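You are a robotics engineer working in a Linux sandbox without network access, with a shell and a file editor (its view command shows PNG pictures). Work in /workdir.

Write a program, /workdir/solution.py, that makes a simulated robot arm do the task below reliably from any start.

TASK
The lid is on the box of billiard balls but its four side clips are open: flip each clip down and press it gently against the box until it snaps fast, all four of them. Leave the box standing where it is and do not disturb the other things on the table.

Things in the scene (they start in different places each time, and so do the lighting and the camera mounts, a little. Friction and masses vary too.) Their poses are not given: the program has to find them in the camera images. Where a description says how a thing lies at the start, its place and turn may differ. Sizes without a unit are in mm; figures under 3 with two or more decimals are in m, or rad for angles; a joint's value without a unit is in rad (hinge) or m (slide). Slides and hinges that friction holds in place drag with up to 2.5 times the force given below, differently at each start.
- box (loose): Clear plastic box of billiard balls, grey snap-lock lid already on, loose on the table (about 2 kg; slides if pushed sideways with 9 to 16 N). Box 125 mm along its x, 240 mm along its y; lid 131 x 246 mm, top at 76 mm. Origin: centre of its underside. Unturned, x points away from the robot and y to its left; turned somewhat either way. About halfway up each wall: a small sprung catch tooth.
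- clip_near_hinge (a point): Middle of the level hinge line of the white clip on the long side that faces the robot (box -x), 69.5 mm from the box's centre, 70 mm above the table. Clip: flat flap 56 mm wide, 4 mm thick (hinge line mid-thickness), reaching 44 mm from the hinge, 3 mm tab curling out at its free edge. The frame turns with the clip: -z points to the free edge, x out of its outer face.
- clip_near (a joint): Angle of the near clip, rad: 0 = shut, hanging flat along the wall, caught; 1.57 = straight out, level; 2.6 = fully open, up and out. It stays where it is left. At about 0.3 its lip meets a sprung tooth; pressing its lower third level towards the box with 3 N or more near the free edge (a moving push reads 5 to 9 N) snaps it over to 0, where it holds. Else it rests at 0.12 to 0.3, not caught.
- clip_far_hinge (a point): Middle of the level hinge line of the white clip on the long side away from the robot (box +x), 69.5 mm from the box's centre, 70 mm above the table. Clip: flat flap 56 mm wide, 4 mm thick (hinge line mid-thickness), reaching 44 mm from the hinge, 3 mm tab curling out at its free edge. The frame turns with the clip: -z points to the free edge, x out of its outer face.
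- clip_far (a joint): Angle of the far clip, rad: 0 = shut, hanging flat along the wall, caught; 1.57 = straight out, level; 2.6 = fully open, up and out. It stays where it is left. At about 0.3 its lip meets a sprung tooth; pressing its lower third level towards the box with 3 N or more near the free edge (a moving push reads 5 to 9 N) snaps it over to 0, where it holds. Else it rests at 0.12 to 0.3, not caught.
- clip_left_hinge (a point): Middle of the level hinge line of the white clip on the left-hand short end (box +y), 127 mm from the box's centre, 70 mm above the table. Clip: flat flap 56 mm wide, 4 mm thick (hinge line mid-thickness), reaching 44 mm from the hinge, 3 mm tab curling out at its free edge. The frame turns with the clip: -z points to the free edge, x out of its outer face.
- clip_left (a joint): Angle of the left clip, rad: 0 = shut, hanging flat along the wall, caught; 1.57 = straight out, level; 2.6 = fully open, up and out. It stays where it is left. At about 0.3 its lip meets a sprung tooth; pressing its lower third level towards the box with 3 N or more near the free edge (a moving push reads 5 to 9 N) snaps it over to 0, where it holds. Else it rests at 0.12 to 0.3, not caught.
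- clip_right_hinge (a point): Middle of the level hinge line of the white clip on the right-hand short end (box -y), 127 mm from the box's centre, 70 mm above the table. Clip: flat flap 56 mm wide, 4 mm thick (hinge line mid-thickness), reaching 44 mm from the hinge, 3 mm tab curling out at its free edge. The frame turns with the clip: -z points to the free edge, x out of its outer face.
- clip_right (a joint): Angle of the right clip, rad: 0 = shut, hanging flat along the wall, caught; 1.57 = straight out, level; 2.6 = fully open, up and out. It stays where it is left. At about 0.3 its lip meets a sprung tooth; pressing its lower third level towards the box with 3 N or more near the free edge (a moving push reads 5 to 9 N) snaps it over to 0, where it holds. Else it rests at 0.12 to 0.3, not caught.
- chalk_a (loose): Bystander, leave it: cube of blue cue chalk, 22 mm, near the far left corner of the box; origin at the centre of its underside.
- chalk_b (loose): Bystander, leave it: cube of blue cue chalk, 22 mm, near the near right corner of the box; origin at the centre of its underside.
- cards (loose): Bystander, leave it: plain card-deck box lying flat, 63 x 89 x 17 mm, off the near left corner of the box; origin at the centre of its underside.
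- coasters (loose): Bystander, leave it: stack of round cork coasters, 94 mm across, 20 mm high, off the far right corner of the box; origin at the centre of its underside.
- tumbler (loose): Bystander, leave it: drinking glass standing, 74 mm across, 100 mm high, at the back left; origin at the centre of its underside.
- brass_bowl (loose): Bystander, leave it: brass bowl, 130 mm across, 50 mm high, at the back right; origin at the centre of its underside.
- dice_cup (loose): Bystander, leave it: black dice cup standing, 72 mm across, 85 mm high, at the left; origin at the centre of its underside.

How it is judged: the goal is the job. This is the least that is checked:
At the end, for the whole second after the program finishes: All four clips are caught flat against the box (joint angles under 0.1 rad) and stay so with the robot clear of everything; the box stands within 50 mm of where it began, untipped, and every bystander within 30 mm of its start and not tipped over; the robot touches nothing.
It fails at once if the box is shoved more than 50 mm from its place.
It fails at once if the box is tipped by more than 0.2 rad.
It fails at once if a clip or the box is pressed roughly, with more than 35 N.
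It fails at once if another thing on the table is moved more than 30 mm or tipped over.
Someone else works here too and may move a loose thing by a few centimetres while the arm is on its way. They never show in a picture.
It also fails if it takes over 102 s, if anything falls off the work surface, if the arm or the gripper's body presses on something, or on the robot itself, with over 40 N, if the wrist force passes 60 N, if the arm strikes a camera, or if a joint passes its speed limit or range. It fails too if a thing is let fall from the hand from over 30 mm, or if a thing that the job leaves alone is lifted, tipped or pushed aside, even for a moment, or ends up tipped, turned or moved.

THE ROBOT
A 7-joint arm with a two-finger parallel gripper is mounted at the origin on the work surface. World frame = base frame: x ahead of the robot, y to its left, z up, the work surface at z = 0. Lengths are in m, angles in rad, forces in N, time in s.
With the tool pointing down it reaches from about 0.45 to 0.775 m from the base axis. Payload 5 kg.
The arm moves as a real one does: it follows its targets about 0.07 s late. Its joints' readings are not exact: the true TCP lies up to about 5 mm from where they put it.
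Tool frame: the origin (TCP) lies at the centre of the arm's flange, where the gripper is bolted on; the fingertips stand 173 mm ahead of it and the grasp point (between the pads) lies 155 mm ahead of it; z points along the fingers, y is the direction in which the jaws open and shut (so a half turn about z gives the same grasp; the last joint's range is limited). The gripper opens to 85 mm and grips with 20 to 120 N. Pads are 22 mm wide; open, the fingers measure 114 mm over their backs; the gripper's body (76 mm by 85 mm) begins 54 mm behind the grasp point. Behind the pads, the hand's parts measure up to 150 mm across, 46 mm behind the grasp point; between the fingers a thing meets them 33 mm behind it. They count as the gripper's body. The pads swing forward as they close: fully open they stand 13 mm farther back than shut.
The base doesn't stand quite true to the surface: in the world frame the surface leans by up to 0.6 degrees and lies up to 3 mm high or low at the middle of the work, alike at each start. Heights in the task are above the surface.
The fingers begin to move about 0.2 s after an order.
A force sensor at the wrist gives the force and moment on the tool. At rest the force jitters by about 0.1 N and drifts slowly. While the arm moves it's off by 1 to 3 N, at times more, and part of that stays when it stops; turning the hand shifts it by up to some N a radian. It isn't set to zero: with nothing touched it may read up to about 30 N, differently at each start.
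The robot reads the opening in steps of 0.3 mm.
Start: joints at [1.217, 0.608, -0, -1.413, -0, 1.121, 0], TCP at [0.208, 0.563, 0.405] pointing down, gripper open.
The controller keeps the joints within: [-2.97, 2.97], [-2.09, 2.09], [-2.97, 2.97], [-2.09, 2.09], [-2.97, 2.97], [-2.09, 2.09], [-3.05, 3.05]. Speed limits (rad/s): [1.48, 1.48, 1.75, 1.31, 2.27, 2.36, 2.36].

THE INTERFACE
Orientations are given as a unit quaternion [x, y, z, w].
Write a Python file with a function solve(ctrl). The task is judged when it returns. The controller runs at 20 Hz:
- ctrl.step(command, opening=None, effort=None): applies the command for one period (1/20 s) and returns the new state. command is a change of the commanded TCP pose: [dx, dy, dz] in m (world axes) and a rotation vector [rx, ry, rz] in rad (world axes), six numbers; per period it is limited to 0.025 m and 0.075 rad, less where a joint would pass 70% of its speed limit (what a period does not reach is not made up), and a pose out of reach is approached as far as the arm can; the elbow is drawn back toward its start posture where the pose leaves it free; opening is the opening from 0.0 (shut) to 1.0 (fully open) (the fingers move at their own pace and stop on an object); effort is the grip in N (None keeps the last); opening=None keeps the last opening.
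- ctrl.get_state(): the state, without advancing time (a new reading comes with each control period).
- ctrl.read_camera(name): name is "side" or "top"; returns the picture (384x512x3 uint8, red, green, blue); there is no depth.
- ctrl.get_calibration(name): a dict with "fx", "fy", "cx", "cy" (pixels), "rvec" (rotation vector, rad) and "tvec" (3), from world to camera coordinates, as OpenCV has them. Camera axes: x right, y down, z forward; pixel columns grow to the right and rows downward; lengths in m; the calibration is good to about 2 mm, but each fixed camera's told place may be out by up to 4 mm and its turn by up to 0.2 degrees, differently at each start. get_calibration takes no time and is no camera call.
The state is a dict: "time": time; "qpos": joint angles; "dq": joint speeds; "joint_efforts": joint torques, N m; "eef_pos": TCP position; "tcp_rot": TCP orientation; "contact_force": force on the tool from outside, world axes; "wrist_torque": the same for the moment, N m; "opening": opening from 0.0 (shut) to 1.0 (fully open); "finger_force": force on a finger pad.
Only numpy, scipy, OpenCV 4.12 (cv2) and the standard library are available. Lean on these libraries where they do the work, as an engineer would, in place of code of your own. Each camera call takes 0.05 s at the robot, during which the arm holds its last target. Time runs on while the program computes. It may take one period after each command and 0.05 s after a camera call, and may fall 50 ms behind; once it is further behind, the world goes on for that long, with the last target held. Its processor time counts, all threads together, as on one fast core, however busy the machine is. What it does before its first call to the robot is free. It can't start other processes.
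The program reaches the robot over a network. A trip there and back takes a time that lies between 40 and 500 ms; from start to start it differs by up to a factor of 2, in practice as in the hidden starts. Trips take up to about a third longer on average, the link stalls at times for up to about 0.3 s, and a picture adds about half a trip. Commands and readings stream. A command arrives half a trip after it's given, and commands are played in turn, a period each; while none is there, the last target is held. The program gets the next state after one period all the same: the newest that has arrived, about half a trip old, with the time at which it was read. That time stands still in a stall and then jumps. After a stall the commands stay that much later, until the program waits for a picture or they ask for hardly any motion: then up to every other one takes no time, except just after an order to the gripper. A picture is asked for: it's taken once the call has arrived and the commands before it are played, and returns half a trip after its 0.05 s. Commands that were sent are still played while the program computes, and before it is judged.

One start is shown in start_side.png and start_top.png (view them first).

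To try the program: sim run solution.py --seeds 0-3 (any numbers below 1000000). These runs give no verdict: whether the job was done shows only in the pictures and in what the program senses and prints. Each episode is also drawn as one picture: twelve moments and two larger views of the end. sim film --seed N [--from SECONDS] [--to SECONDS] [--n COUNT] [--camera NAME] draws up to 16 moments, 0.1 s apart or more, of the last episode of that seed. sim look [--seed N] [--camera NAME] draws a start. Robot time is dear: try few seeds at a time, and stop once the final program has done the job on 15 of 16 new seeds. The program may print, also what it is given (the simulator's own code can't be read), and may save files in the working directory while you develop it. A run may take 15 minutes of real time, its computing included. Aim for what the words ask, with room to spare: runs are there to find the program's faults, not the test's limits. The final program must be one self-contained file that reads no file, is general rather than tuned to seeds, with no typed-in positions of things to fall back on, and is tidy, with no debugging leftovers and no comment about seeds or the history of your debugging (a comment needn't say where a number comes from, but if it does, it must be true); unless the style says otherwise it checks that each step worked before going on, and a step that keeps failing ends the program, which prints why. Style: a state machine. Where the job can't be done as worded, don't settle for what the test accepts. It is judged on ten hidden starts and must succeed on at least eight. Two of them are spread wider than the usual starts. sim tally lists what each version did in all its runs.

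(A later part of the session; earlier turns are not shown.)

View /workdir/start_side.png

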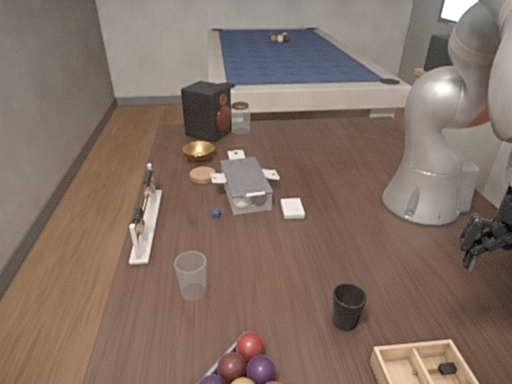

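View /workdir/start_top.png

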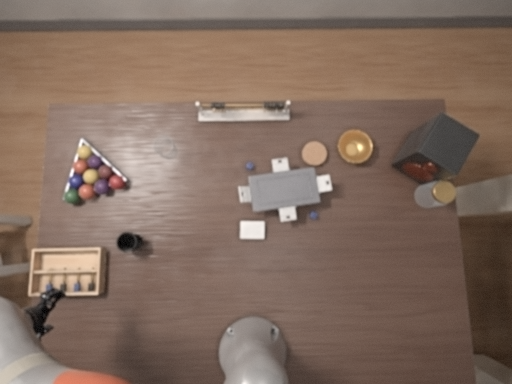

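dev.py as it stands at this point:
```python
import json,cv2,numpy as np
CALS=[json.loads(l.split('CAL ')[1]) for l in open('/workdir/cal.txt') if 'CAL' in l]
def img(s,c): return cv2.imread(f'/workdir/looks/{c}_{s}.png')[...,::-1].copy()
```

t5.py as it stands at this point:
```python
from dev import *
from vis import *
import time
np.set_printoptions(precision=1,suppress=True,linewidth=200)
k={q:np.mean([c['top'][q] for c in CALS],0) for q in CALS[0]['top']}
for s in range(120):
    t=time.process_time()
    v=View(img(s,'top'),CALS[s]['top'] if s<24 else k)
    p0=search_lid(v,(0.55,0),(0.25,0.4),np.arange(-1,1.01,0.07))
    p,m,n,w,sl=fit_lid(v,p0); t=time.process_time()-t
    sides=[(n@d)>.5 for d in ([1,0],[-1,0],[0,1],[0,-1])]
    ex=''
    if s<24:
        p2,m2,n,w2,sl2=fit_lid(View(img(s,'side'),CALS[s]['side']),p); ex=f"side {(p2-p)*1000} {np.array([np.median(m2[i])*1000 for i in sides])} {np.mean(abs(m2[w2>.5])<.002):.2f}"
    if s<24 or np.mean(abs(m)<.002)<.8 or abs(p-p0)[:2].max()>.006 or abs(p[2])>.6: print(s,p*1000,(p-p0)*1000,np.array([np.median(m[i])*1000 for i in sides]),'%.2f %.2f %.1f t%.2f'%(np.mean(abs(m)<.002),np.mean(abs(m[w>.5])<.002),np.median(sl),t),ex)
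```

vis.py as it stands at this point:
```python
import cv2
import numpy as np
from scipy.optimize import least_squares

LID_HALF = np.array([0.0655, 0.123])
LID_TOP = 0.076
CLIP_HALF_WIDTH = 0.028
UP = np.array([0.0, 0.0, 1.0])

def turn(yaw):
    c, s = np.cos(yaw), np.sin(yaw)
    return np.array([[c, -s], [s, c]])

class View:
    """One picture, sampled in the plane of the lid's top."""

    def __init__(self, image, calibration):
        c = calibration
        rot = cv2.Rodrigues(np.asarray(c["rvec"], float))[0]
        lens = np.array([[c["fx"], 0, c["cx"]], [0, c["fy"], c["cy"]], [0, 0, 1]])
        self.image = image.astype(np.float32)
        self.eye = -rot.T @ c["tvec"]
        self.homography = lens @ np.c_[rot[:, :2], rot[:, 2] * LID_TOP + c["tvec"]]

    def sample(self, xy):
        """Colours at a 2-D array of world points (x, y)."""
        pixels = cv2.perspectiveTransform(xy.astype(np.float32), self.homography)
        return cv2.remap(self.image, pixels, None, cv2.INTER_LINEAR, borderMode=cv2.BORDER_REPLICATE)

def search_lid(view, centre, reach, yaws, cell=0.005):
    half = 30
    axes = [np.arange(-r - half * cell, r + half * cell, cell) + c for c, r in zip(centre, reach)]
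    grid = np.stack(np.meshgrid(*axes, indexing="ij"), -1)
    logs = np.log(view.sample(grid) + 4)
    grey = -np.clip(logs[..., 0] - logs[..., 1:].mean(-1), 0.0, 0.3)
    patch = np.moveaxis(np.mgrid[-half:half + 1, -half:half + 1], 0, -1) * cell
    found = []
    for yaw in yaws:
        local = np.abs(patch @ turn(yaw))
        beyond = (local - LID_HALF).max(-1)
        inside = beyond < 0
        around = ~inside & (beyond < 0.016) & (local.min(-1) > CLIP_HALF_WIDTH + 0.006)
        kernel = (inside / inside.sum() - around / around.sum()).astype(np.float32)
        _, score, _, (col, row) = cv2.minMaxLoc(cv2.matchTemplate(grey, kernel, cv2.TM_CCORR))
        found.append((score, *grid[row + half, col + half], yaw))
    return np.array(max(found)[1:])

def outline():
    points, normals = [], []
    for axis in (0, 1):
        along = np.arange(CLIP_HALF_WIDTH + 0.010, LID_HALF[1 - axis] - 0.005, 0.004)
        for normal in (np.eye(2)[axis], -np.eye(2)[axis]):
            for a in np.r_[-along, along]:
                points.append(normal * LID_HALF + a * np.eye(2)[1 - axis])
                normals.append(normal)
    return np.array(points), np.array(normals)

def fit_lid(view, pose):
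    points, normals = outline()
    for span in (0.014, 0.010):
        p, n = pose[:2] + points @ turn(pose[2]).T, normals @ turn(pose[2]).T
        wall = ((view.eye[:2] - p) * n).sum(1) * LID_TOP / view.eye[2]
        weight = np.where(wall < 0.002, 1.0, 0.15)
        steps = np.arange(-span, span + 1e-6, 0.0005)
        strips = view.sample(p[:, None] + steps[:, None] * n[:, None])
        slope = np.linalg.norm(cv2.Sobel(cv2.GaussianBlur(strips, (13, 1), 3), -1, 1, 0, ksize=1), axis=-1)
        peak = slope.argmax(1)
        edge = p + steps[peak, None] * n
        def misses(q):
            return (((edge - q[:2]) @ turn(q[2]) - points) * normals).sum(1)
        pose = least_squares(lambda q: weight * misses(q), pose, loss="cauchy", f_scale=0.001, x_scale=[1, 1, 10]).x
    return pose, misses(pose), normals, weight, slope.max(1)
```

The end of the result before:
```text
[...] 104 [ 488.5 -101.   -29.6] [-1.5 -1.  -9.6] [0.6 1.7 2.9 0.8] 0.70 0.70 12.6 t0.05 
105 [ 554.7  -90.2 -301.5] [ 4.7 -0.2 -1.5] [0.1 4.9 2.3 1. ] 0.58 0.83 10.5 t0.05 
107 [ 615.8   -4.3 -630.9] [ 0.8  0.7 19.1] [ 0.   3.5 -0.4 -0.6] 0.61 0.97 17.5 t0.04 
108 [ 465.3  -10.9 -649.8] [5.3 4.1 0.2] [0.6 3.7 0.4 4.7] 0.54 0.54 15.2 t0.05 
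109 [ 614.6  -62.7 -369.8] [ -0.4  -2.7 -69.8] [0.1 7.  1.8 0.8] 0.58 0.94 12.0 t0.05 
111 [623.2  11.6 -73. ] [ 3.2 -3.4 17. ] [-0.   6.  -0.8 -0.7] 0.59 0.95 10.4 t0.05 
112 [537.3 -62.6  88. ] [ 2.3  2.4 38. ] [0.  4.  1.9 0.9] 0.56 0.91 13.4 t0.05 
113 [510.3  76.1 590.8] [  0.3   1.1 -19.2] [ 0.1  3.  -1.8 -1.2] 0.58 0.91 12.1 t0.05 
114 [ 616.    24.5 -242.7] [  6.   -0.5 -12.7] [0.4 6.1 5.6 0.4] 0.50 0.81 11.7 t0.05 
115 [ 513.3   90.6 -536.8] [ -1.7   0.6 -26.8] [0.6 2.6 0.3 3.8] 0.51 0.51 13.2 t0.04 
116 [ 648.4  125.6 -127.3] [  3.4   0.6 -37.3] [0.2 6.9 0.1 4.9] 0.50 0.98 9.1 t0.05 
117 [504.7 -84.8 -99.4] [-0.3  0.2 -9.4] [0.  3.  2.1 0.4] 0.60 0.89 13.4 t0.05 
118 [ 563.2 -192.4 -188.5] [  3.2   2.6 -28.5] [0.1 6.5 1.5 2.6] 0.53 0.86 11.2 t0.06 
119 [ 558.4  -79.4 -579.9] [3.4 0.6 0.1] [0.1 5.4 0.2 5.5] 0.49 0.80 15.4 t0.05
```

```bash
cd /workdir; python3 - <<'E'
s=open('vis.py').read()
i=s.index('def fit_lid')
s=s[:i]+'''
import os
W=float(os.environ.get('W',1))
def fit_lid(view, pose):
    points, normals = outline()
    for span in (0.014, 0.008):
        p, n = pose[:2] + points @ turn(pose[2]).T, normals @ turn(pose[2]).T
        wall = np.maximum(0, ((view.eye[:2] - p) * n).sum(1) * LID_TOP / view.eye[2] - 0.003)
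        weight = np.where(wall < 0.001, 1.0, 0.4)*(wall<0.02)
        steps = np.arange(-span, span + 1e-6, 0.0005)
        strips = view.sample(p[:, None] + (wall[:,None]+steps)[..., None] * n[:, None])
        g=cv2.Sobel(cv2.GaussianBlur(strips, (13, 1), 3), -1, 1, 0, ksize=1)
        slope = np.hypot(W*np.maximum(0,g[...,0]-g[...,1:].mean(-1)),g.mean(-1))
        peak = slope.argmax(1)
        edge = p + steps[peak, None] * n
        def misses(q):
            return (((edge - q[:2]) @ turn(q[2]) - points) * normals).sum(1)
        pose = least_squares(lambda q: weight * misses(q), pose, loss="cauchy", f_scale=0.001, x_scale=[1, 1, 10]).x
    return pose, misses(pose), normals, weight, slope.max(1)
'''
open('vis.py','w').write(s)
E
cat > t5.py <<'E'
from dev import *
from vis import *
np.set_printoptions(precision=2,suppress=True,linewidth=200)
k={q:np.mean([c['top'][q] for c in CALS],0) for q in CALS[0]['top']}
o=[];o2=[]
for s in range(120):
    v=View(img(s,'top'),CALS[s]['top'] if s<24 else k)
    p0=search_lid(v,(0.55,0),(0.25,0.4),np.arange(-1.2,1.21,0.07))
    p,m,n,w,sl=fit_lid(v,p0)
    sides=[(n@d)>.5 for d in ([1,0],[-1,0],[0,1],[0,-1])]
    md=np.array([np.median(m[i])*1000 for i in sides]); o.append([md[0]+md[1],md[2]+md[3],np.mean(abs(m)<.0025)])
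    if s<24:
        p2,m2,n,w2,sl2=fit_lid(View(img(s,'side'),CALS[s]['side']),p); o2.append([*(p2-p)*1000,np.mean(abs(m2[w2>.1])<.0025)])
o=np.array(o);print(np.percentile(o[:24],[0,50,100],axis=0).T);print(np.percentile(o,[0,5,50,95,100],axis=0).T);print(np.mean(o2,0),np.std(o2,0),np.min(o2,0))
E
for w in 1 4 10; do W=$w python3 t5.py; done
```

```text
[[-1.73  1.01  2.1 ]
 [-3.5   0.6   2.48]
 [ 0.91  1.    1.  ]]
[[-3.48 -1.74  1.28  3.96  4.51]
 [-3.56 -2.55  1.26  5.17  5.51]
 [ 0.5   0.59  0.91  1.    1.  ]]
[ 1.05  1.1  -1.47  0.86] [3.43 5.6  5.41 0.09] [ -4.27  -9.05 -12.7    0.59]
[[-0.82  1.07  2.42]
 [-3.    0.64  2.72]
 [ 0.93  0.99  1.  ]]
[[-3.24 -1.58  1.33  4.15  4.98]
 [-3.47 -2.04  1.49  5.15  5.5 ]
 [ 0.5   0.54  0.91  1.    1.  ]]
[ 1.05  1.2  -1.74  0.86] [3.45 5.45 5.48 0.1 ] [ -4.33  -8.2  -11.7    0.61]
[[-0.04  1.98  3.33]
 [-0.51  1.54  3.1 ]
 [ 0.73  0.91  0.95]]
[[-2.51 -1.09  1.92  4.7   5.02]
 [-2.56 -1.25  2.14  5.5   7.71]
 [ 0.48  0.52  0.84  0.96  0.99]]
[ 1.09  0.96 -1.27  0.81] [ 3.53  5.64 10.36  0.1 ] [ -4.28  -8.34 -17.74   0.65]
```

```bash
cd /workdir; sed -i "s/^W=.*/W=4/" vis.py; cat vis.py > exp.py; cat >> exp.py <<'E'

import pickle
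from scipy.spatial.transform import Rotation as Rot
TOOL=0.173; DT=0.05
LOG=[];PICS=[]
class Arm:
    def __init__(s,ctrl):
        s.ctrl=ctrl; s.state=ctrl.get_state(); s.tip,s.rot=s.measured(); s.tag=''
    def measured(s):
        r=Rot.from_quat(s.state['tcp_rot']); return s.state['eef_pos']+r.apply(UP*TOOL),r
    def send(s,tip,rot):
        d=tip-rot.apply(UP*TOOL)-s.tip+s.rot.apply(UP*TOOL)
        s.state=s.ctrl.step(np.r_[d,(rot*s.rot.inv()).as_rotvec()],opening=0.0,effort=60); s.tip,s.rot=np.array(tip),rot
        LOG.append((s.tag,s.tip,s.measured()[0],s.state))
    def glide(s,pts,speed,rot=None):
        pts=np.array([s.tip,*pts]);L=np.r_[0,np.cumsum(np.linalg.norm(np.diff(pts,axis=0),axis=1))]
        r0=s.rot;dr=((rot if rot is not None else r0)*r0.inv()).as_rotvec()
        n=int(max(L[-1]/speed,np.linalg.norm(dr)/0.9)/DT)+6
        w=np.minimum(np.minimum(np.arange(1,n+1),np.arange(n,0,-1)),6);w=np.cumsum(w)/w.sum()
        for a in w: s.send(np.array([np.interp(a*L[-1],L,c) for c in pts.T]),Rot.from_rotvec(dr*a)*r0)
    def hold(s,n):
        for i in range(n): s.send(s.tip,s.rot)
    def pics(s):
        PICS.append((s.tag,{c:(s.ctrl.read_camera(c),s.ctrl.get_calibration(c)) for c in('top','side')}))
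def solve(ctrl):
    a=Arm(ctrl); a.pics()
    v=View(*PICS[0][1]['top']); p=fit_lid(v,search_lid(v,(0.55,0),(0.25,0.4),np.arange(-1.2,1.21,0.07)))[0]; print(p)
    def frame(k):
        ang=p[2]+k*np.pi/2; n=np.array([np.cos(ang),np.sin(ang),0]); return n,np.r_[p[:2],0.07]+n*(0.0695 if k%2==0 else 0.127)
    def orient(n,t):
        z=-(UP*np.cos(t)+n*np.sin(t)); x=n*np.cos(t)-UP*np.sin(t)
        rs=[Rot.from_matrix(np.c_[sg*x,np.cross(z,sg*x),z]) for sg in(1,-1)]
        return rs
    try:
        a.tag='go'; r=orient(frame(0)[0],0)[0]; a.glide([np.r_[p[:2],0.15]],0.25,r); a.hold(14); print('err',a.measured()[0]-a.tip); a.pics()
        a.tag='down'; a.glide([np.r_[p[:2],0.086]],0.08); a.hold(14); f0=a.state['contact_force']; a.tag='touch'
        while a.tip[2]>0.064 and a.state['contact_force'][2]-f0[2]<2: a.send(a.tip-UP*0.003*DT,a.rot)
        a.hold(14); 
        zs=[l[2][2] for l in LOG if l[0]=='touch' and l[3]['contact_force'][2]-f0[2]>0.7]; dz=zs[0]-0.076; print('dz',dz)
        a.tag='up'; a.glide([np.r_[p[:2],0.135]],0.1)
        for k,sg in ((2,1),(1,0),(0,0),(3,0)):
            n,h=frame(k); h=h+UP*dz; t=0.1; r=orient(n,t)[sg]
            P=lambda o,z: h+n*(o*1e-3+0.011*np.cos(t))+UP*(z*1e-3-0.011*np.sin(t))
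            a.tag=f'hover{k}'; a.glide([P(-20,65)],0.2,r); a.hold(14); print(k,'err',a.measured()[0]-a.tip,a.state['qpos']); a.pics()
            a.tag=f'sweep{k}'; a.glide([P(-20,22),P(4,17),P(14,9),P(18,0),P(18,-22),P(19,-30)],0.05); a.hold(12)
            f0=a.state['contact_force']; a.tag=f'press{k}'; o=19
            while o>-14 and (a.state['contact_force']-f0)@n<11:
                o-=5*DT; a.send(P(o,np.interp(o,[9,19],[-35,-30])),a.rot)
            a.hold(10)
            a.tag=f'back{k}'; a.glide([P(o+12,-35),P(o+14,65)],0.1)
        a.tag='end'; a.glide([np.array([0.4,0.38,0.22])],0.25); a.hold(10); a.pics()
    finally:
        pickle.dump((p,LOG,PICS),open('/workdir/data/exp.pk','wb'))
E
sim run exp.py --seeds 0
cat > pl.py <<'E'
import pickle,numpy as np,cv2
try:
    import matplotlib; print('mpl ok')
except Exception as e: print(e)
E
python3 pl.py
```

```text
seed 0: ran (71.25 s, 0.06 s of it while the program computed)
  peaks (forces smoothed over 0.04 s; joint_speed as a share of its limit): {'wrist_N': 49.51, 'joint_speed': 0.51}
  printed:
    [ 0.55307629 -0.15664062  0.33773715]
    err [-6.06202594e-06 -1.31795700e-05 -1.36752415e-05]
    dz 0.002045667088356115
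    2 err [-5.63376872e-06 -1.38233617e-05  6.15888408e-06] [-0.4026564   0.555528    0.03004385 -1.80290143  0.0763318   0.70923703
     -0.77147494]
    1 err [ 7.49246753e-06  8.26651635e-05 -9.96884256e-06] [-0.20919646  0.56727078  0.22773354 -1.80077058 -0.31042557  0.77434802
     -1.7051593 ]
    0 err [ 1.15532685e-05 -5.95001618e-05 -3.81486794e-05] [-0.03644275  0.8470999  -0.27227904 -1.29207601  0.16666438  1.11237638
     -0.64637808]
    3 err [-2.30691382e-05 -7.50988900e-07 -5.94707425e-07] [-0.35227247  0.88200529 -0.18877836 -1.20844253  0.23520599  1.14469706
      0.64796627]
seed 0 drawn, picture: /workdir/pics/film_28_0.png
1 run
No module named 'matplotlib'
```

```bash
cd /workdir; cat > pl.py <<'E'
import pickle,numpy as np,cv2
np.set_printoptions(precision=1,suppress=True,linewidth=200)
p,L,P=pickle.load(open('data/exp.pk','rb'))
T=[l for l in L if l[0]=='touch']
for l in T[-36:]: print('touch %.2f cmd %.2f meas %.2f'%(l[3]['time'],l[1][2]*1e3,l[2][2]*1e3),l[3]['contact_force']-T[0][3]['contact_force'])
for k in (2,1,0,3):
    ang=p[2]+k*np.pi/2; n=np.array([np.cos(ang),np.sin(ang),0]); h=np.r_[p[:2],0.072]+n*(0.0695 if k%2==0 else 0.127)
    for tag,st in (('sweep',4),('press',2),('back',6)):
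        T=[l for l in L if l[0]==f'{tag}{k}']
        if tag!='back': f0=T[0][3]['contact_force']
        for l in T[::st]:
            f=l[3]['contact_force']-f0
            if tag=='press' and abs(f@n)<.4 and l[3]['time']<T[20][3]['time']: continue
            print(tag,k,'%.2f cmd %.1f meas %.1f z %.1f  Fn %.1f Fz %.1f'%(l[3]['time'],(l[1]-h)@n*1e3-11,(l[2]-h)@n*1e3-11,(l[2]-h)[2]*1e3+1,f@n,f[2]))
o=[np.vstack([cv2.resize(d['top'][0][110:290,190:370],(360,360)),cv2.resize(d['side'][0][110:230,180:300],(360,360),interpolation=cv2.INTER_CUBIC)])[...,::-1] for t,d in P[1:]]
cv2.imwrite('pics/m.png',np.vstack([np.hstack(o[:3]),np.hstack(o[3:6])]))
E
python3 pl.py
```

View /workdir/pics/m.png

```text
touch 10.47 cmd 79.70 meas 81.14 [ 0.1 -0.1  0.2]
touch 10.53 cmd 79.55 meas 80.99 [-0.1 -0.1  0.1]
touch 10.57 cmd 79.40 meas 80.84 [-0.2 -0.1  0.2]
touch 10.62 cmd 79.25 meas 80.72 [-0.  -0.2  0.1]
touch 10.67 cmd 79.10 meas 80.57 [ 0.2 -0.2  0.3]
touch 10.71 cmd 78.95 meas 80.44 [ 0.  -0.2  0.2]
touch 10.76 cmd 78.80 meas 80.30 [-0.2 -0.2  0.3]
touch 10.82 cmd 78.65 meas 80.10 [-0.1 -0.3  0.1]
touch 10.88 cmd 78.50 meas 79.94 [-0.1 -0.1  0.2]
touch 10.93 cmd 78.35 meas 79.79 [-0.1 -0.1  0.1]
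touch 10.97 cmd 78.20 meas 79.64 [-0.  -0.2  0.2]
touch 11.02 cmd 78.05 meas 79.52 [ 0.  -0.1  0. ]
touch 11.07 cmd 77.90 meas 79.37 [ 0.   0.  -0.1]
touch 11.09 cmd 77.75 meas 79.29 [-0.1 -0.1  0. ]
touch 11.10 cmd 77.60 meas 79.27 [-0.1 -0.3 -0.1]
touch 11.15 cmd 77.45 meas 79.12 [-0.3 -0.  -0.2]
touch 11.22 cmd 77.30 meas 78.92 [-0.4  0.1 -0.5]
touch 11.27 cmd 77.15 meas 78.77 [-0.3 -0.1  0. ]
touch 11.38 cmd 77.00 meas 78.44 [-0.3 -0.3 -0.2]
touch 11.40 cmd 76.85 meas 78.37 [-0.3 -0.2 -0.1]
touch 11.45 cmd 76.70 meas 78.22 [-0.3 -0.1 -0.3]
touch 11.51 cmd 76.55 meas 78.05 [-0.8 -0.   3.6]
touch 11.56 cmd 76.55 meas 78.00 [-2.5  0.5  8.9]
touch 11.61 cmd 76.55 meas 77.97 [-3.9  0.9 13.4]
touch 11.66 cmd 76.55 meas 77.93 [-5.1  1.2 18.2]
touch 11.71 cmd 76.55 meas 77.89 [-6.4  1.6 22.8]
touch 11.76 cmd 76.55 meas 77.86 [-7.7  1.9 27.3]
touch 11.83 cmd 76.55 meas 77.79 [-9.7  2.5 34.2]
touch 11.88 cmd 76.55 meas 77.76 [-11.    2.8  38.8]
touch 11.93 cmd 76.55 meas 77.72 [-12.1   3.2  43.5]
touch 11.98 cmd 76.55 meas 77.69 [-13.3   3.5  47.6]
touch 12.03 cmd 76.55 meas 77.69 [-13.5   3.5  47.5]
touch 12.08 cmd 76.55 meas 77.69 [-13.6   3.5  47.3]
touch 12.10 cmd 76.55 meas 77.69 [-13.5   3.5  47.2]
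touch 12.15 cmd 76.55 meas 77.69 [-13.5   3.5  47.1]
touch 12.22 cmd 76.55 meas 77.70 [-13.6   3.7  47.2]
sweep 2 15.57 cmd -20.1 meas -20.1 z 64.9  Fn 0.0 Fz 0.0
sweep 2 15.82 cmd -20.1 meas -20.1 z 64.9  Fn -0.0 Fz -0.2
sweep 2 16.04 cmd -20.1 meas -20.1 z 64.6  Fn -0.2 Fz 0.4
sweep 2 16.23 cmd -20.1 meas -20.1 z 61.3  Fn -0.1 Fz 0.0
sweep 2 16.38 cmd -20.1 meas -20.1 z 54.7  Fn 0.6 Fz -0.2
sweep 2 16.62 cmd -17.7 meas -20.1 z 44.0  Fn -0.1 Fz -0.4
sweep 2 16.83 cmd -8.1 meas -20.1 z 33.8  Fn -0.4 Fz -0.1
sweep 2 17.04 cmd 1.5 meas -20.0 z 23.6  Fn -0.9 Fz -0.0
sweep 2 17.19 cmd 9.7 meas -14.4 z 20.7  Fn -0.2 Fz -0.3
sweep 2 17.43 cmd 15.7 meas -2.8 z 18.4  Fn 0.3 Fz -0.9
sweep 2 17.63 cmd 17.9 meas 6.2 z 15.2  Fn -0.4 Fz -0.7
sweep 2 17.83 cmd 17.9 meas 13.6 z 8.9  Fn -0.6 Fz 0.7
sweep 2 18.02 cmd 18.2 meas 17.5 z 0.4  Fn 0.2 Fz 0.8
sweep 2 18.24 cmd 18.9 meas 17.9 z -10.1  Fn 0.9 Fz 0.5
sweep 2 18.38 cmd 18.9 meas 17.9 z -16.7  Fn -0.3 Fz 1.6
sweep 2 18.61 cmd 18.9 meas 18.6 z -27.1  Fn 0.4 Fz -0.0
sweep 2 18.85 cmd 18.9 meas 19.0 z -30.1  Fn 0.3 Fz 0.4
press 2 19.33 cmd 16.7 meas 18.9 z -30.1  Fn 0.4 Fz -0.1
press 2 19.75 cmd 14.7 meas 17.0 z -31.1  Fn 0.5 Fz -0.2
press 2 19.85 cmd 14.2 meas 16.6 z -31.3  Fn 0.6 Fz -0.5
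press 2 19.94 cmd 13.7 meas 16.1 z -31.5  Fn 0.5 Fz -0.3
press 2 20.02 cmd 13.2 meas 15.7 z -31.7  Fn 0.4 Fz -0.3
press 2 20.15 cmd 12.7 meas 15.1 z -32.0  Fn 0.3 Fz -0.1
press 2 20.21 cmd 12.2 meas 14.8 z -32.2  Fn 0.5 Fz -0.3
press 2 20.29 cmd 11.7 meas 14.4 z -32.4  Fn 0.4 Fz -0.4
press 2 20.40 cmd 11.2 meas 13.8 z -32.7  Fn 0.5 Fz -0.2
press 2 20.54 cmd 10.7 meas 13.1 z -33.0  Fn 0.1 Fz -0.0
press 2 20.64 cmd 10.2 meas 12.6 z -33.3  Fn -0.0 Fz -0.1
press 2 20.71 cmd 9.7 meas 12.3 z -33.4  Fn -0.1 Fz -0.3
press 2 20.84 cmd 9.2 meas 11.6 z -33.8  Fn 0.0 Fz 0.4
press 2 20.94 cmd 8.7 meas 11.1 z -34.0  Fn 1.4 Fz 1.5
press 2 21.03 cmd 8.2 meas 10.7 z -34.2  Fn 2.8 Fz 3.9
press 2 21.13 cmd 7.7 meas 10.3 z -34.5  Fn 3.6 Fz 5.2
press 2 21.24 cmd 7.2 meas 9.8 z -34.7  Fn 5.0 Fz 7.3
press 2 21.33 cmd 6.7 meas 9.4 z -35.0  Fn 5.2 Fz 6.5
press 2 21.41 cmd 6.2 meas 9.0 z -35.1  Fn 4.3 Fz 4.4
press 2 21.51 cmd 5.7 meas 8.5 z -35.1  Fn 3.9 Fz 2.0
press 2 21.62 cmd 5.2 meas 8.0 z -35.1  Fn 3.6 Fz 0.1
press 2 21.73 cmd 4.7 meas 7.5 z -35.2  Fn 3.3 Fz -1.5
press 2 21.82 cmd 4.2 meas 7.1 z -35.2  Fn 2.5 Fz -2.2
press 2 21.94 cmd 3.7 meas 6.4 z -35.2  Fn 3.1 Fz -2.2
press 2 22.04 cmd 3.2 meas 5.9 z -35.2  Fn 1.7 Fz -1.2
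press 2 22.13 cmd 2.7 meas 5.3 z -35.1  Fn 1.7 Fz -1.4
press 2 22.15 cmd 2.2 meas 5.2 z -35.1  Fn 1.1 Fz -1.2
press 2 22.15 cmd 1.7 meas 5.2 z -35.1  Fn 1.1 Fz -1.2
press 2 22.43 cmd 1.2 meas 3.7 z -35.1  Fn -0.1 Fz -0.4
press 2 22.51 cmd 0.7 meas 3.5 z -35.1  Fn -0.3 Fz -0.3
press 2 22.61 cmd 0.2 meas 3.3 z -35.1  Fn 0.3 Fz -0.3
press 2 22.70 cmd -0.3 meas 2.9 z -35.1  Fn 0.0 Fz -0.7
press 2 22.84 cmd -0.8 meas 2.2 z -35.1  Fn 1.2 Fz -0.9
press 2 22.93 cmd -1.3 meas 2.1 z -35.2  Fn 5.8 Fz 0.9
press 2 23.02 cmd -1.8 meas 1.9 z -35.2  Fn 9.8 Fz 3.1
press 2 23.14 cmd -2.1 meas 1.7 z -35.3  Fn 15.6 Fz 5.8
press 2 23.22 cmd -2.1 meas 1.6 z -35.3  Fn 19.3 Fz 8.0
press 2 23.35 cmd -2.1 meas 0.9 z -35.3  Fn 16.7 Fz 5.9
press 2 23.43 cmd -2.1 meas 0.5 z -35.3  Fn 17.1 Fz 6.4
press 2 23.53 cmd -2.1 meas 0.0 z -35.3  Fn 17.2 Fz 6.3
back 2 23.63 cmd -1.2 meas -0.5 z -35.3  Fn 17.2 Fz 6.3
back 2 23.94 cmd 10.1 meas -0.7 z -35.3  Fn 17.4 Fz 6.5
back 2 24.06 cmd 10.7 meas -0.5 z -35.3  Fn 10.2 Fz 3.1
back 2 24.55 cmd 11.3 meas 10.3 z -27.9  Fn -0.4 Fz -1.9
back 2 24.82 cmd 11.8 meas 10.6 z -1.4  Fn -0.2 Fz -1.4
sweep 1 29.18 cmd -20.1 meas -20.1 z 64.9  Fn 0.0 Fz 0.0
sweep 1 29.34 cmd -20.1 meas -20.1 z 64.9  Fn -0.0 Fz 0.1
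sweep 1 29.57 cmd -20.1 meas -20.1 z 64.6  Fn 0.0 Fz 0.5
sweep 1 29.76 cmd -20.1 meas -20.1 z 60.1  Fn 0.7 Fz 0.3
sweep 1 29.97 cmd -20.1 meas -20.1 z 52.4  Fn 0.4 Fz 0.6
sweep 1 30.14 cmd -17.7 meas -20.1 z 44.0  Fn 0.0 Fz 1.0
sweep 1 30.38 cmd -8.1 meas -20.0 z 32.6  Fn 0.1 Fz -0.6
sweep 1 30.57 cmd 1.5 meas -20.1 z 26.1  Fn -0.8 Fz 1.1
sweep 1 30.77 cmd 9.7 meas -14.9 z 20.8  Fn 0.7 Fz 0.1
sweep 1 30.98 cmd 15.7 meas -5.2 z 18.9  Fn 0.0 Fz 0.5
sweep 1 31.18 cmd 17.9 meas 4.2 z 16.6  Fn 0.4 Fz 0.6
sweep 1 31.35 cmd 17.9 meas 11.0 z 11.3  Fn -0.2 Fz 0.3
sweep 1 31.56 cmd 18.2 meas 16.6 z 3.1  Fn -0.5 Fz 0.7
sweep 1 31.77 cmd 18.9 meas 17.9 z -6.9  Fn 0.4 Fz 1.3
sweep 1 31.82 cmd 18.9 meas 17.9 z -9.3  Fn -0.2 Fz 1.5
sweep 1 32.13 cmd 18.9 meas 18.3 z -24.7  Fn 0.4 Fz 0.8
sweep 1 32.35 cmd 18.9 meas 18.9 z -29.8  Fn 0.3 Fz 0.1
press 1 33.45 cmd 13.7 meas 16.6 z -31.2  Fn 0.5 Fz -0.5
press 1 33.58 cmd 13.2 meas 16.0 z -31.5  Fn 0.3 Fz -0.7
press 1 33.67 cmd 12.7 meas 15.5 z -31.8  Fn 0.1 Fz -0.6
press 1 33.77 cmd 12.2 meas 15.0 z -32.0  Fn 0.1 Fz -0.6
press 1 33.88 cmd 11.7 meas 14.5 z -32.3  Fn -0.1 Fz -0.5
press 1 33.98 cmd 11.2 meas 14.0 z -32.5  Fn -0.1 Fz -0.5
press 1 34.08 cmd 10.7 meas 13.5 z -32.8  Fn 0.1 Fz -0.4
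press 1 34.17 cmd 10.2 meas 13.0 z -33.0  Fn -0.1 Fz -0.2
press 1 34.28 cmd 9.7 meas 12.5 z -33.3  Fn -0.0 Fz 0.0
press 1 34.38 cmd 9.2 meas 12.0 z -33.5  Fn -0.2 Fz 0.1
press 1 34.48 cmd 8.7 meas 11.5 z -33.8  Fn -0.1 Fz 0.2
press 1 34.52 cmd 8.2 meas 11.3 z -33.9  Fn 1.2 Fz 1.6
press 1 34.67 cmd 7.7 meas 10.7 z -34.2  Fn 4.3 Fz 5.6
press 1 34.77 cmd 7.2 meas 10.3 z -34.4  Fn 4.1 Fz 5.1
press 1 34.84 cmd 6.7 meas 9.9 z -34.6  Fn 4.1 Fz 5.1
press 1 34.96 cmd 6.2 meas 9.3 z -34.9  Fn 3.8 Fz 5.0
press 1 35.06 cmd 5.7 meas 8.8 z -35.0  Fn 3.8 Fz 2.7
press 1 35.17 cmd 5.2 meas 8.3 z -35.0  Fn 3.9 Fz 0.9
press 1 35.27 cmd 4.7 meas 7.8 z -35.1  Fn 3.4 Fz -0.4
press 1 35.37 cmd 4.2 meas 7.3 z -35.1  Fn 3.5 Fz -1.9
press 1 35.47 cmd 3.7 meas 6.8 z -35.1  Fn 3.5 Fz -3.0
press 1 35.56 cmd 3.2 meas 6.3 z -35.1  Fn 1.2 Fz -1.7
press 1 35.66 cmd 2.7 meas 5.7 z -35.1  Fn 0.8 Fz -1.4
press 1 35.77 cmd 2.2 meas 5.1 z -35.1  Fn 0.3 Fz -1.2
press 1 35.88 cmd 1.7 meas 4.5 z -35.1  Fn -0.1 Fz -0.8
press 1 35.98 cmd 1.2 meas 4.0 z -35.1  Fn -0.5 Fz -0.4
press 1 36.06 cmd 0.7 meas 3.6 z -35.1  Fn -0.1 Fz -0.2
press 1 36.16 cmd 0.2 meas 3.1 z -35.1  Fn 0.2 Fz -0.8
press 1 36.24 cmd -0.3 meas 2.8 z -35.1  Fn 3.2 Fz -0.6
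press 1 36.37 cmd -0.8 meas 2.5 z -35.1  Fn 8.9 Fz 0.8
press 1 36.46 cmd -1.1 meas 2.4 z -35.2  Fn 13.3 Fz 2.2
press 1 36.52 cmd -1.1 meas 2.2 z -35.2  Fn 16.6 Fz 3.1
press 1 36.62 cmd -1.1 meas 1.8 z -35.2  Fn 15.4 Fz 2.8
press 1 36.74 cmd -1.1 meas 1.2 z -35.2  Fn 15.6 Fz 3.0
press 1 36.84 cmd -1.1 meas 0.7 z -35.2  Fn 15.3 Fz 3.3
back 1 36.97 cmd -0.2 meas 0.1 z -35.2  Fn 15.3 Fz 3.3
back 1 37.27 cmd 11.1 meas -0.0 z -35.2  Fn 15.2 Fz 2.8
back 1 37.52 cmd 11.7 meas 0.5 z -35.1  Fn 3.1 Fz 0.1
back 1 37.88 cmd 12.3 meas 11.3 z -20.2  Fn -0.6 Fz 0.4
back 1 38.17 cmd 12.8 meas 11.8 z 8.3  Fn -0.4 Fz 0.4
sweep 0 42.50 cmd -20.1 meas -20.1 z 64.9  Fn 0.0 Fz 0.0
sweep 0 42.70 cmd -20.1 meas -20.1 z 64.9  Fn 0.1 Fz 0.2
sweep 0 42.91 cmd -20.1 meas -20.0 z 64.9  Fn 0.3 Fz 0.1
sweep 0 43.11 cmd -20.1 meas -20.0 z 61.1  Fn 0.3 Fz 0.6
sweep 0 43.32 cmd -20.1 meas -20.1 z 51.4  Fn -0.0 Fz 0.6
sweep 0 43.48 cmd -17.7 meas -20.1 z 43.2  Fn 0.5 Fz 0.3
sweep 0 43.67 cmd -8.1 meas -20.1 z 33.8  Fn 0.6 Fz 0.4
sweep 0 43.88 cmd 1.5 meas -20.1 z 24.0  Fn 0.5 Fz 0.1
sweep 0 44.07 cmd 9.7 meas -12.9 z 20.4  Fn 0.0 Fz -0.2
sweep 0 44.30 cmd 15.7 meas -4.8 z 18.8  Fn -0.0 Fz -0.4
sweep 0 44.48 cmd 17.9 meas 3.9 z 16.7  Fn 0.9 Fz 0.4
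sweep 0 44.68 cmd 17.9 meas 11.6 z 10.8  Fn 0.1 Fz -0.1
sweep 0 44.88 cmd 18.2 meas 16.5 z 3.1  Fn -0.3 Fz 0.6
sweep 0 45.11 cmd 18.9 meas 17.9 z -8.1  Fn -0.6 Fz 1.6
sweep 0 45.29 cmd 18.9 meas 18.0 z -17.1  Fn 0.1 Fz 1.1
sweep 0 45.51 cmd 18.9 meas 18.6 z -26.8  Fn 0.3 Fz 0.6
sweep 0 45.69 cmd 18.9 meas 18.9 z -30.0  Fn 0.2 Fz 0.6
press 0 46.49 cmd 15.2 meas 18.0 z -30.6  Fn 0.9 Fz -1.2
press 0 46.58 cmd 14.7 meas 17.5 z -30.8  Fn 0.9 Fz -0.6
press 0 46.71 cmd 14.2 meas 16.9 z -31.1  Fn 0.8 Fz -0.6
press 0 46.81 cmd 13.7 meas 16.4 z -31.4  Fn 0.7 Fz -0.6
press 0 46.86 cmd 13.2 meas 16.1 z -31.5  Fn 1.2 Fz -0.8
press 0 46.93 cmd 12.7 meas 15.8 z -31.7  Fn 1.1 Fz -0.8
press 0 47.09 cmd 12.2 meas 15.0 z -32.1  Fn 0.9 Fz -0.5
press 0 47.22 cmd 11.7 meas 14.3 z -32.4  Fn 1.1 Fz -1.0
press 0 47.31 cmd 11.2 meas 13.9 z -32.6  Fn 1.0 Fz -0.5
press 0 47.37 cmd 10.7 meas 13.6 z -32.7  Fn 0.8 Fz -0.3
press 0 47.50 cmd 10.2 meas 12.9 z -33.1  Fn 0.5 Fz -0.3
press 0 47.61 cmd 9.7 meas 12.4 z -33.3  Fn 0.2 Fz -0.2
press 0 47.72 cmd 9.2 meas 11.8 z -33.6  Fn 0.4 Fz 0.2
press 0 47.81 cmd 8.7 meas 11.5 z -33.8  Fn 1.7 Fz 1.7
press 0 47.90 cmd 8.2 meas 11.2 z -33.9  Fn 2.9 Fz 2.8
press 0 47.98 cmd 7.7 meas 10.9 z -34.0  Fn 4.6 Fz 4.6
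press 0 48.11 cmd 7.2 meas 10.4 z -34.3  Fn 5.1 Fz 5.0
press 0 48.20 cmd 6.7 meas 10.0 z -34.5  Fn 5.2 Fz 6.1
press 0 48.26 cmd 6.2 meas 9.7 z -34.6  Fn 4.6 Fz 4.8
press 0 48.41 cmd 5.7 meas 8.9 z -34.7  Fn 5.9 Fz 3.5
press 0 48.50 cmd 5.2 meas 8.4 z -34.8  Fn 5.3 Fz 2.2
press 0 48.56 cmd 4.7 meas 8.1 z -34.8  Fn 4.1 Fz 1.0
press 0 48.71 cmd 4.2 meas 7.2 z -34.9  Fn 3.3 Fz -0.9
press 0 48.78 cmd 3.7 meas 6.7 z -35.0  Fn 3.2 Fz -1.9
press 0 48.92 cmd 3.2 meas 5.9 z -35.0  Fn 1.6 Fz -1.8
press 0 48.99 cmd 2.7 meas 5.5 z -35.0  Fn 1.8 Fz -1.5
press 0 49.12 cmd 2.2 meas 4.8 z -35.1  Fn 0.9 Fz -0.9
press 0 49.17 cmd 1.7 meas 4.5 z -35.1  Fn 0.4 Fz -0.9
press 0 49.28 cmd 1.2 meas 4.0 z -35.1  Fn 0.3 Fz -0.7
press 0 49.41 cmd 0.7 meas 3.3 z -35.1  Fn 0.6 Fz -1.0
press 0 49.51 cmd 0.2 meas 2.9 z -35.0  Fn 2.5 Fz -1.5
press 0 49.58 cmd -0.3 meas 2.8 z -35.0  Fn 5.1 Fz -2.4
press 0 49.69 cmd -0.8 meas 2.6 z -35.0  Fn 9.4 Fz -4.3
press 0 49.80 cmd -1.1 meas 2.3 z -34.9  Fn 10.6 Fz -5.1
press 0 49.91 cmd -1.1 meas 1.8 z -34.9  Fn 10.8 Fz -5.0
press 0 49.93 cmd -1.1 meas 1.6 z -34.9  Fn 10.7 Fz -5.0
press 0 50.11 cmd -1.1 meas 0.8 z -34.9  Fn 10.9 Fz -4.8
press 0 50.19 cmd -1.1 meas 0.3 z -34.9  Fn 10.6 Fz -4.8
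back 0 50.27 cmd -0.2 meas -0.0 z -34.9  Fn 10.5 Fz -4.9
back 0 50.61 cmd 11.1 meas -0.2 z -34.9  Fn 10.1 Fz -4.4
back 0 50.92 cmd 11.7 meas 7.3 z -35.0  Fn -1.4 Fz -0.8
back 0 51.16 cmd 12.3 meas 11.2 z -20.2  Fn 0.1 Fz -1.7
back 0 51.51 cmd 12.8 meas 11.9 z 14.0  Fn 0.2 Fz -1.3
sweep 3 55.70 cmd -20.1 meas -20.1 z 64.9  Fn 0.0 Fz 0.0
sweep 3 55.88 cmd -20.1 meas -20.1 z 64.9  Fn -0.0 Fz -0.1
sweep 3 56.10 cmd -20.1 meas -20.1 z 64.6  Fn 0.2 Fz 0.3
sweep 3 56.30 cmd -20.1 meas -20.0 z 59.4  Fn 0.1 Fz -0.6
sweep 3 56.42 cmd -20.1 meas -20.1 z 53.8  Fn 0.4 Fz 0.1
sweep 3 56.67 cmd -17.7 meas -20.1 z 41.6  Fn -0.1 Fz -0.3
sweep 3 56.86 cmd -8.1 meas -20.1 z 32.4  Fn 0.3 Fz -0.5
sweep 3 57.09 cmd 1.5 meas -19.4 z 22.1  Fn -1.5 Fz -1.4
sweep 3 57.28 cmd 9.7 meas -10.4 z 19.9  Fn 0.7 Fz 0.1
sweep 3 57.42 cmd 15.7 meas -3.6 z 18.5  Fn 0.3 Fz -0.1
sweep 3 57.65 cmd 17.9 meas 5.8 z 15.4  Fn -0.8 Fz 0.5
sweep 3 57.85 cmd 17.9 meas 13.4 z 9.2  Fn 0.3 Fz 0.9
sweep 3 58.02 cmd 18.2 meas 17.0 z 1.9  Fn -0.9 Fz 1.5
sweep 3 58.29 cmd 18.9 meas 18.0 z -11.3  Fn -0.0 Fz 1.8
sweep 3 58.50 cmd 18.9 meas 18.0 z -21.6  Fn 0.5 Fz 1.1
sweep 3 58.64 cmd 18.9 meas 18.6 z -27.3  Fn 0.3 Fz 0.2
sweep 3 58.89 cmd 18.9 meas 19.0 z -30.1  Fn 0.1 Fz 0.1
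press 3 59.48 cmd 16.2 meas 18.6 z -30.2  Fn 0.5 Fz -0.1
press 3 59.55 cmd 15.7 meas 18.2 z -30.4  Fn 0.6 Fz -0.1
press 3 59.69 cmd 15.2 meas 17.5 z -30.8  Fn 0.6 Fz -0.2
press 3 59.78 cmd 14.7 meas 17.1 z -31.0  Fn 0.7 Fz -0.4
press 3 59.87 cmd 14.2 meas 16.7 z -31.2  Fn 0.8 Fz -0.4
press 3 59.98 cmd 13.7 meas 16.1 z -31.5  Fn 1.0 Fz -0.3
press 3 60.09 cmd 13.2 meas 15.5 z -31.8  Fn 1.3 Fz -0.6
press 3 60.18 cmd 12.7 meas 15.1 z -32.0  Fn 0.8 Fz -0.4
press 3 60.26 cmd 12.2 meas 14.7 z -32.2  Fn 0.6 Fz 0.0
press 3 60.39 cmd 11.7 meas 14.1 z -32.5  Fn 0.5 Fz -0.1
press 3 60.48 cmd 11.2 meas 13.6 z -32.7  Fn 0.4 Fz 0.3
press 3 60.60 cmd 10.7 meas 13.0 z -33.0  Fn 0.7 Fz 0.2
press 3 60.69 cmd 10.2 meas 12.6 z -33.2  Fn 1.3 Fz 0.9
press 3 60.77 cmd 9.7 meas 12.3 z -33.4  Fn 2.7 Fz 2.5
press 3 60.88 cmd 9.2 meas 11.9 z -33.5  Fn 4.2 Fz 4.2
press 3 60.99 cmd 8.7 meas 11.5 z -33.7  Fn 5.2 Fz 5.7
press 3 61.03 cmd 8.2 meas 11.4 z -33.8  Fn 4.9 Fz 4.9
press 3 61.19 cmd 7.7 meas 10.6 z -34.2  Fn 5.9 Fz 6.8
press 3 61.29 cmd 7.2 meas 10.1 z -34.4  Fn 5.8 Fz 6.4
press 3 61.39 cmd 6.7 meas 9.5 z -34.7  Fn 5.2 Fz 5.1
press 3 61.49 cmd 6.2 meas 9.0 z -34.8  Fn 5.1 Fz 3.8
press 3 61.58 cmd 5.7 meas 8.5 z -34.9  Fn 4.0 Fz 2.1
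press 3 61.64 cmd 5.2 meas 8.2 z -34.9  Fn 3.0 Fz 1.0
press 3 61.79 cmd 4.7 meas 7.4 z -35.0  Fn 2.1 Fz -0.7
press 3 61.89 cmd 4.2 meas 6.8 z -35.0  Fn 1.9 Fz -0.8
press 3 61.92 cmd 3.7 meas 6.6 z -35.0  Fn 1.5 Fz -1.1
press 3 62.06 cmd 3.2 meas 5.9 z -35.0  Fn 1.1 Fz -0.7
press 3 62.15 cmd 2.7 meas 5.4 z -35.1  Fn 0.9 Fz -0.5
press 3 62.29 cmd 2.2 meas 4.6 z -35.1  Fn 0.7 Fz -0.5
press 3 62.38 cmd 1.7 meas 4.2 z -35.1  Fn 0.5 Fz -0.3
press 3 62.48 cmd 1.2 meas 3.7 z -35.1  Fn 0.7 Fz -0.6
press 3 62.58 cmd 0.7 meas 3.2 z -35.1  Fn 2.5 Fz -1.3
press 3 62.67 cmd 0.2 meas 3.1 z -35.0  Fn 5.3 Fz -2.1
press 3 62.79 cmd -0.3 meas 2.9 z -35.0  Fn 10.2 Fz -3.7
press 3 62.89 cmd -0.6 meas 2.6 z -35.0  Fn 10.7 Fz -4.1
press 3 62.98 cmd -0.6 meas 2.2 z -35.0  Fn 10.8 Fz -4.3
press 3 63.08 cmd -0.6 meas 1.6 z -35.0  Fn 10.8 Fz -3.9
press 3 63.18 cmd -0.6 meas 1.1 z -35.0  Fn 10.8 Fz -4.1
press 3 63.28 cmd -0.6 meas 0.6 z -35.0  Fn 11.0 Fz -4.4
back 3 63.39 cmd 0.3 meas 0.4 z -35.0  Fn 10.7 Fz -4.3
back 3 63.67 cmd 11.6 meas 0.4 z -35.0  Fn 10.7 Fz -4.0
back 3 63.93 cmd 12.2 meas 2.5 z -35.0  Fn -0.9 Fz 0.1
back 3 64.29 cmd 12.8 meas 11.9 z -13.6  Fn -0.3 Fz 0.1
back 3 64.59 cmd 13.3 meas 12.5 z 15.6  Fn -0.3 Fz -0.3
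```

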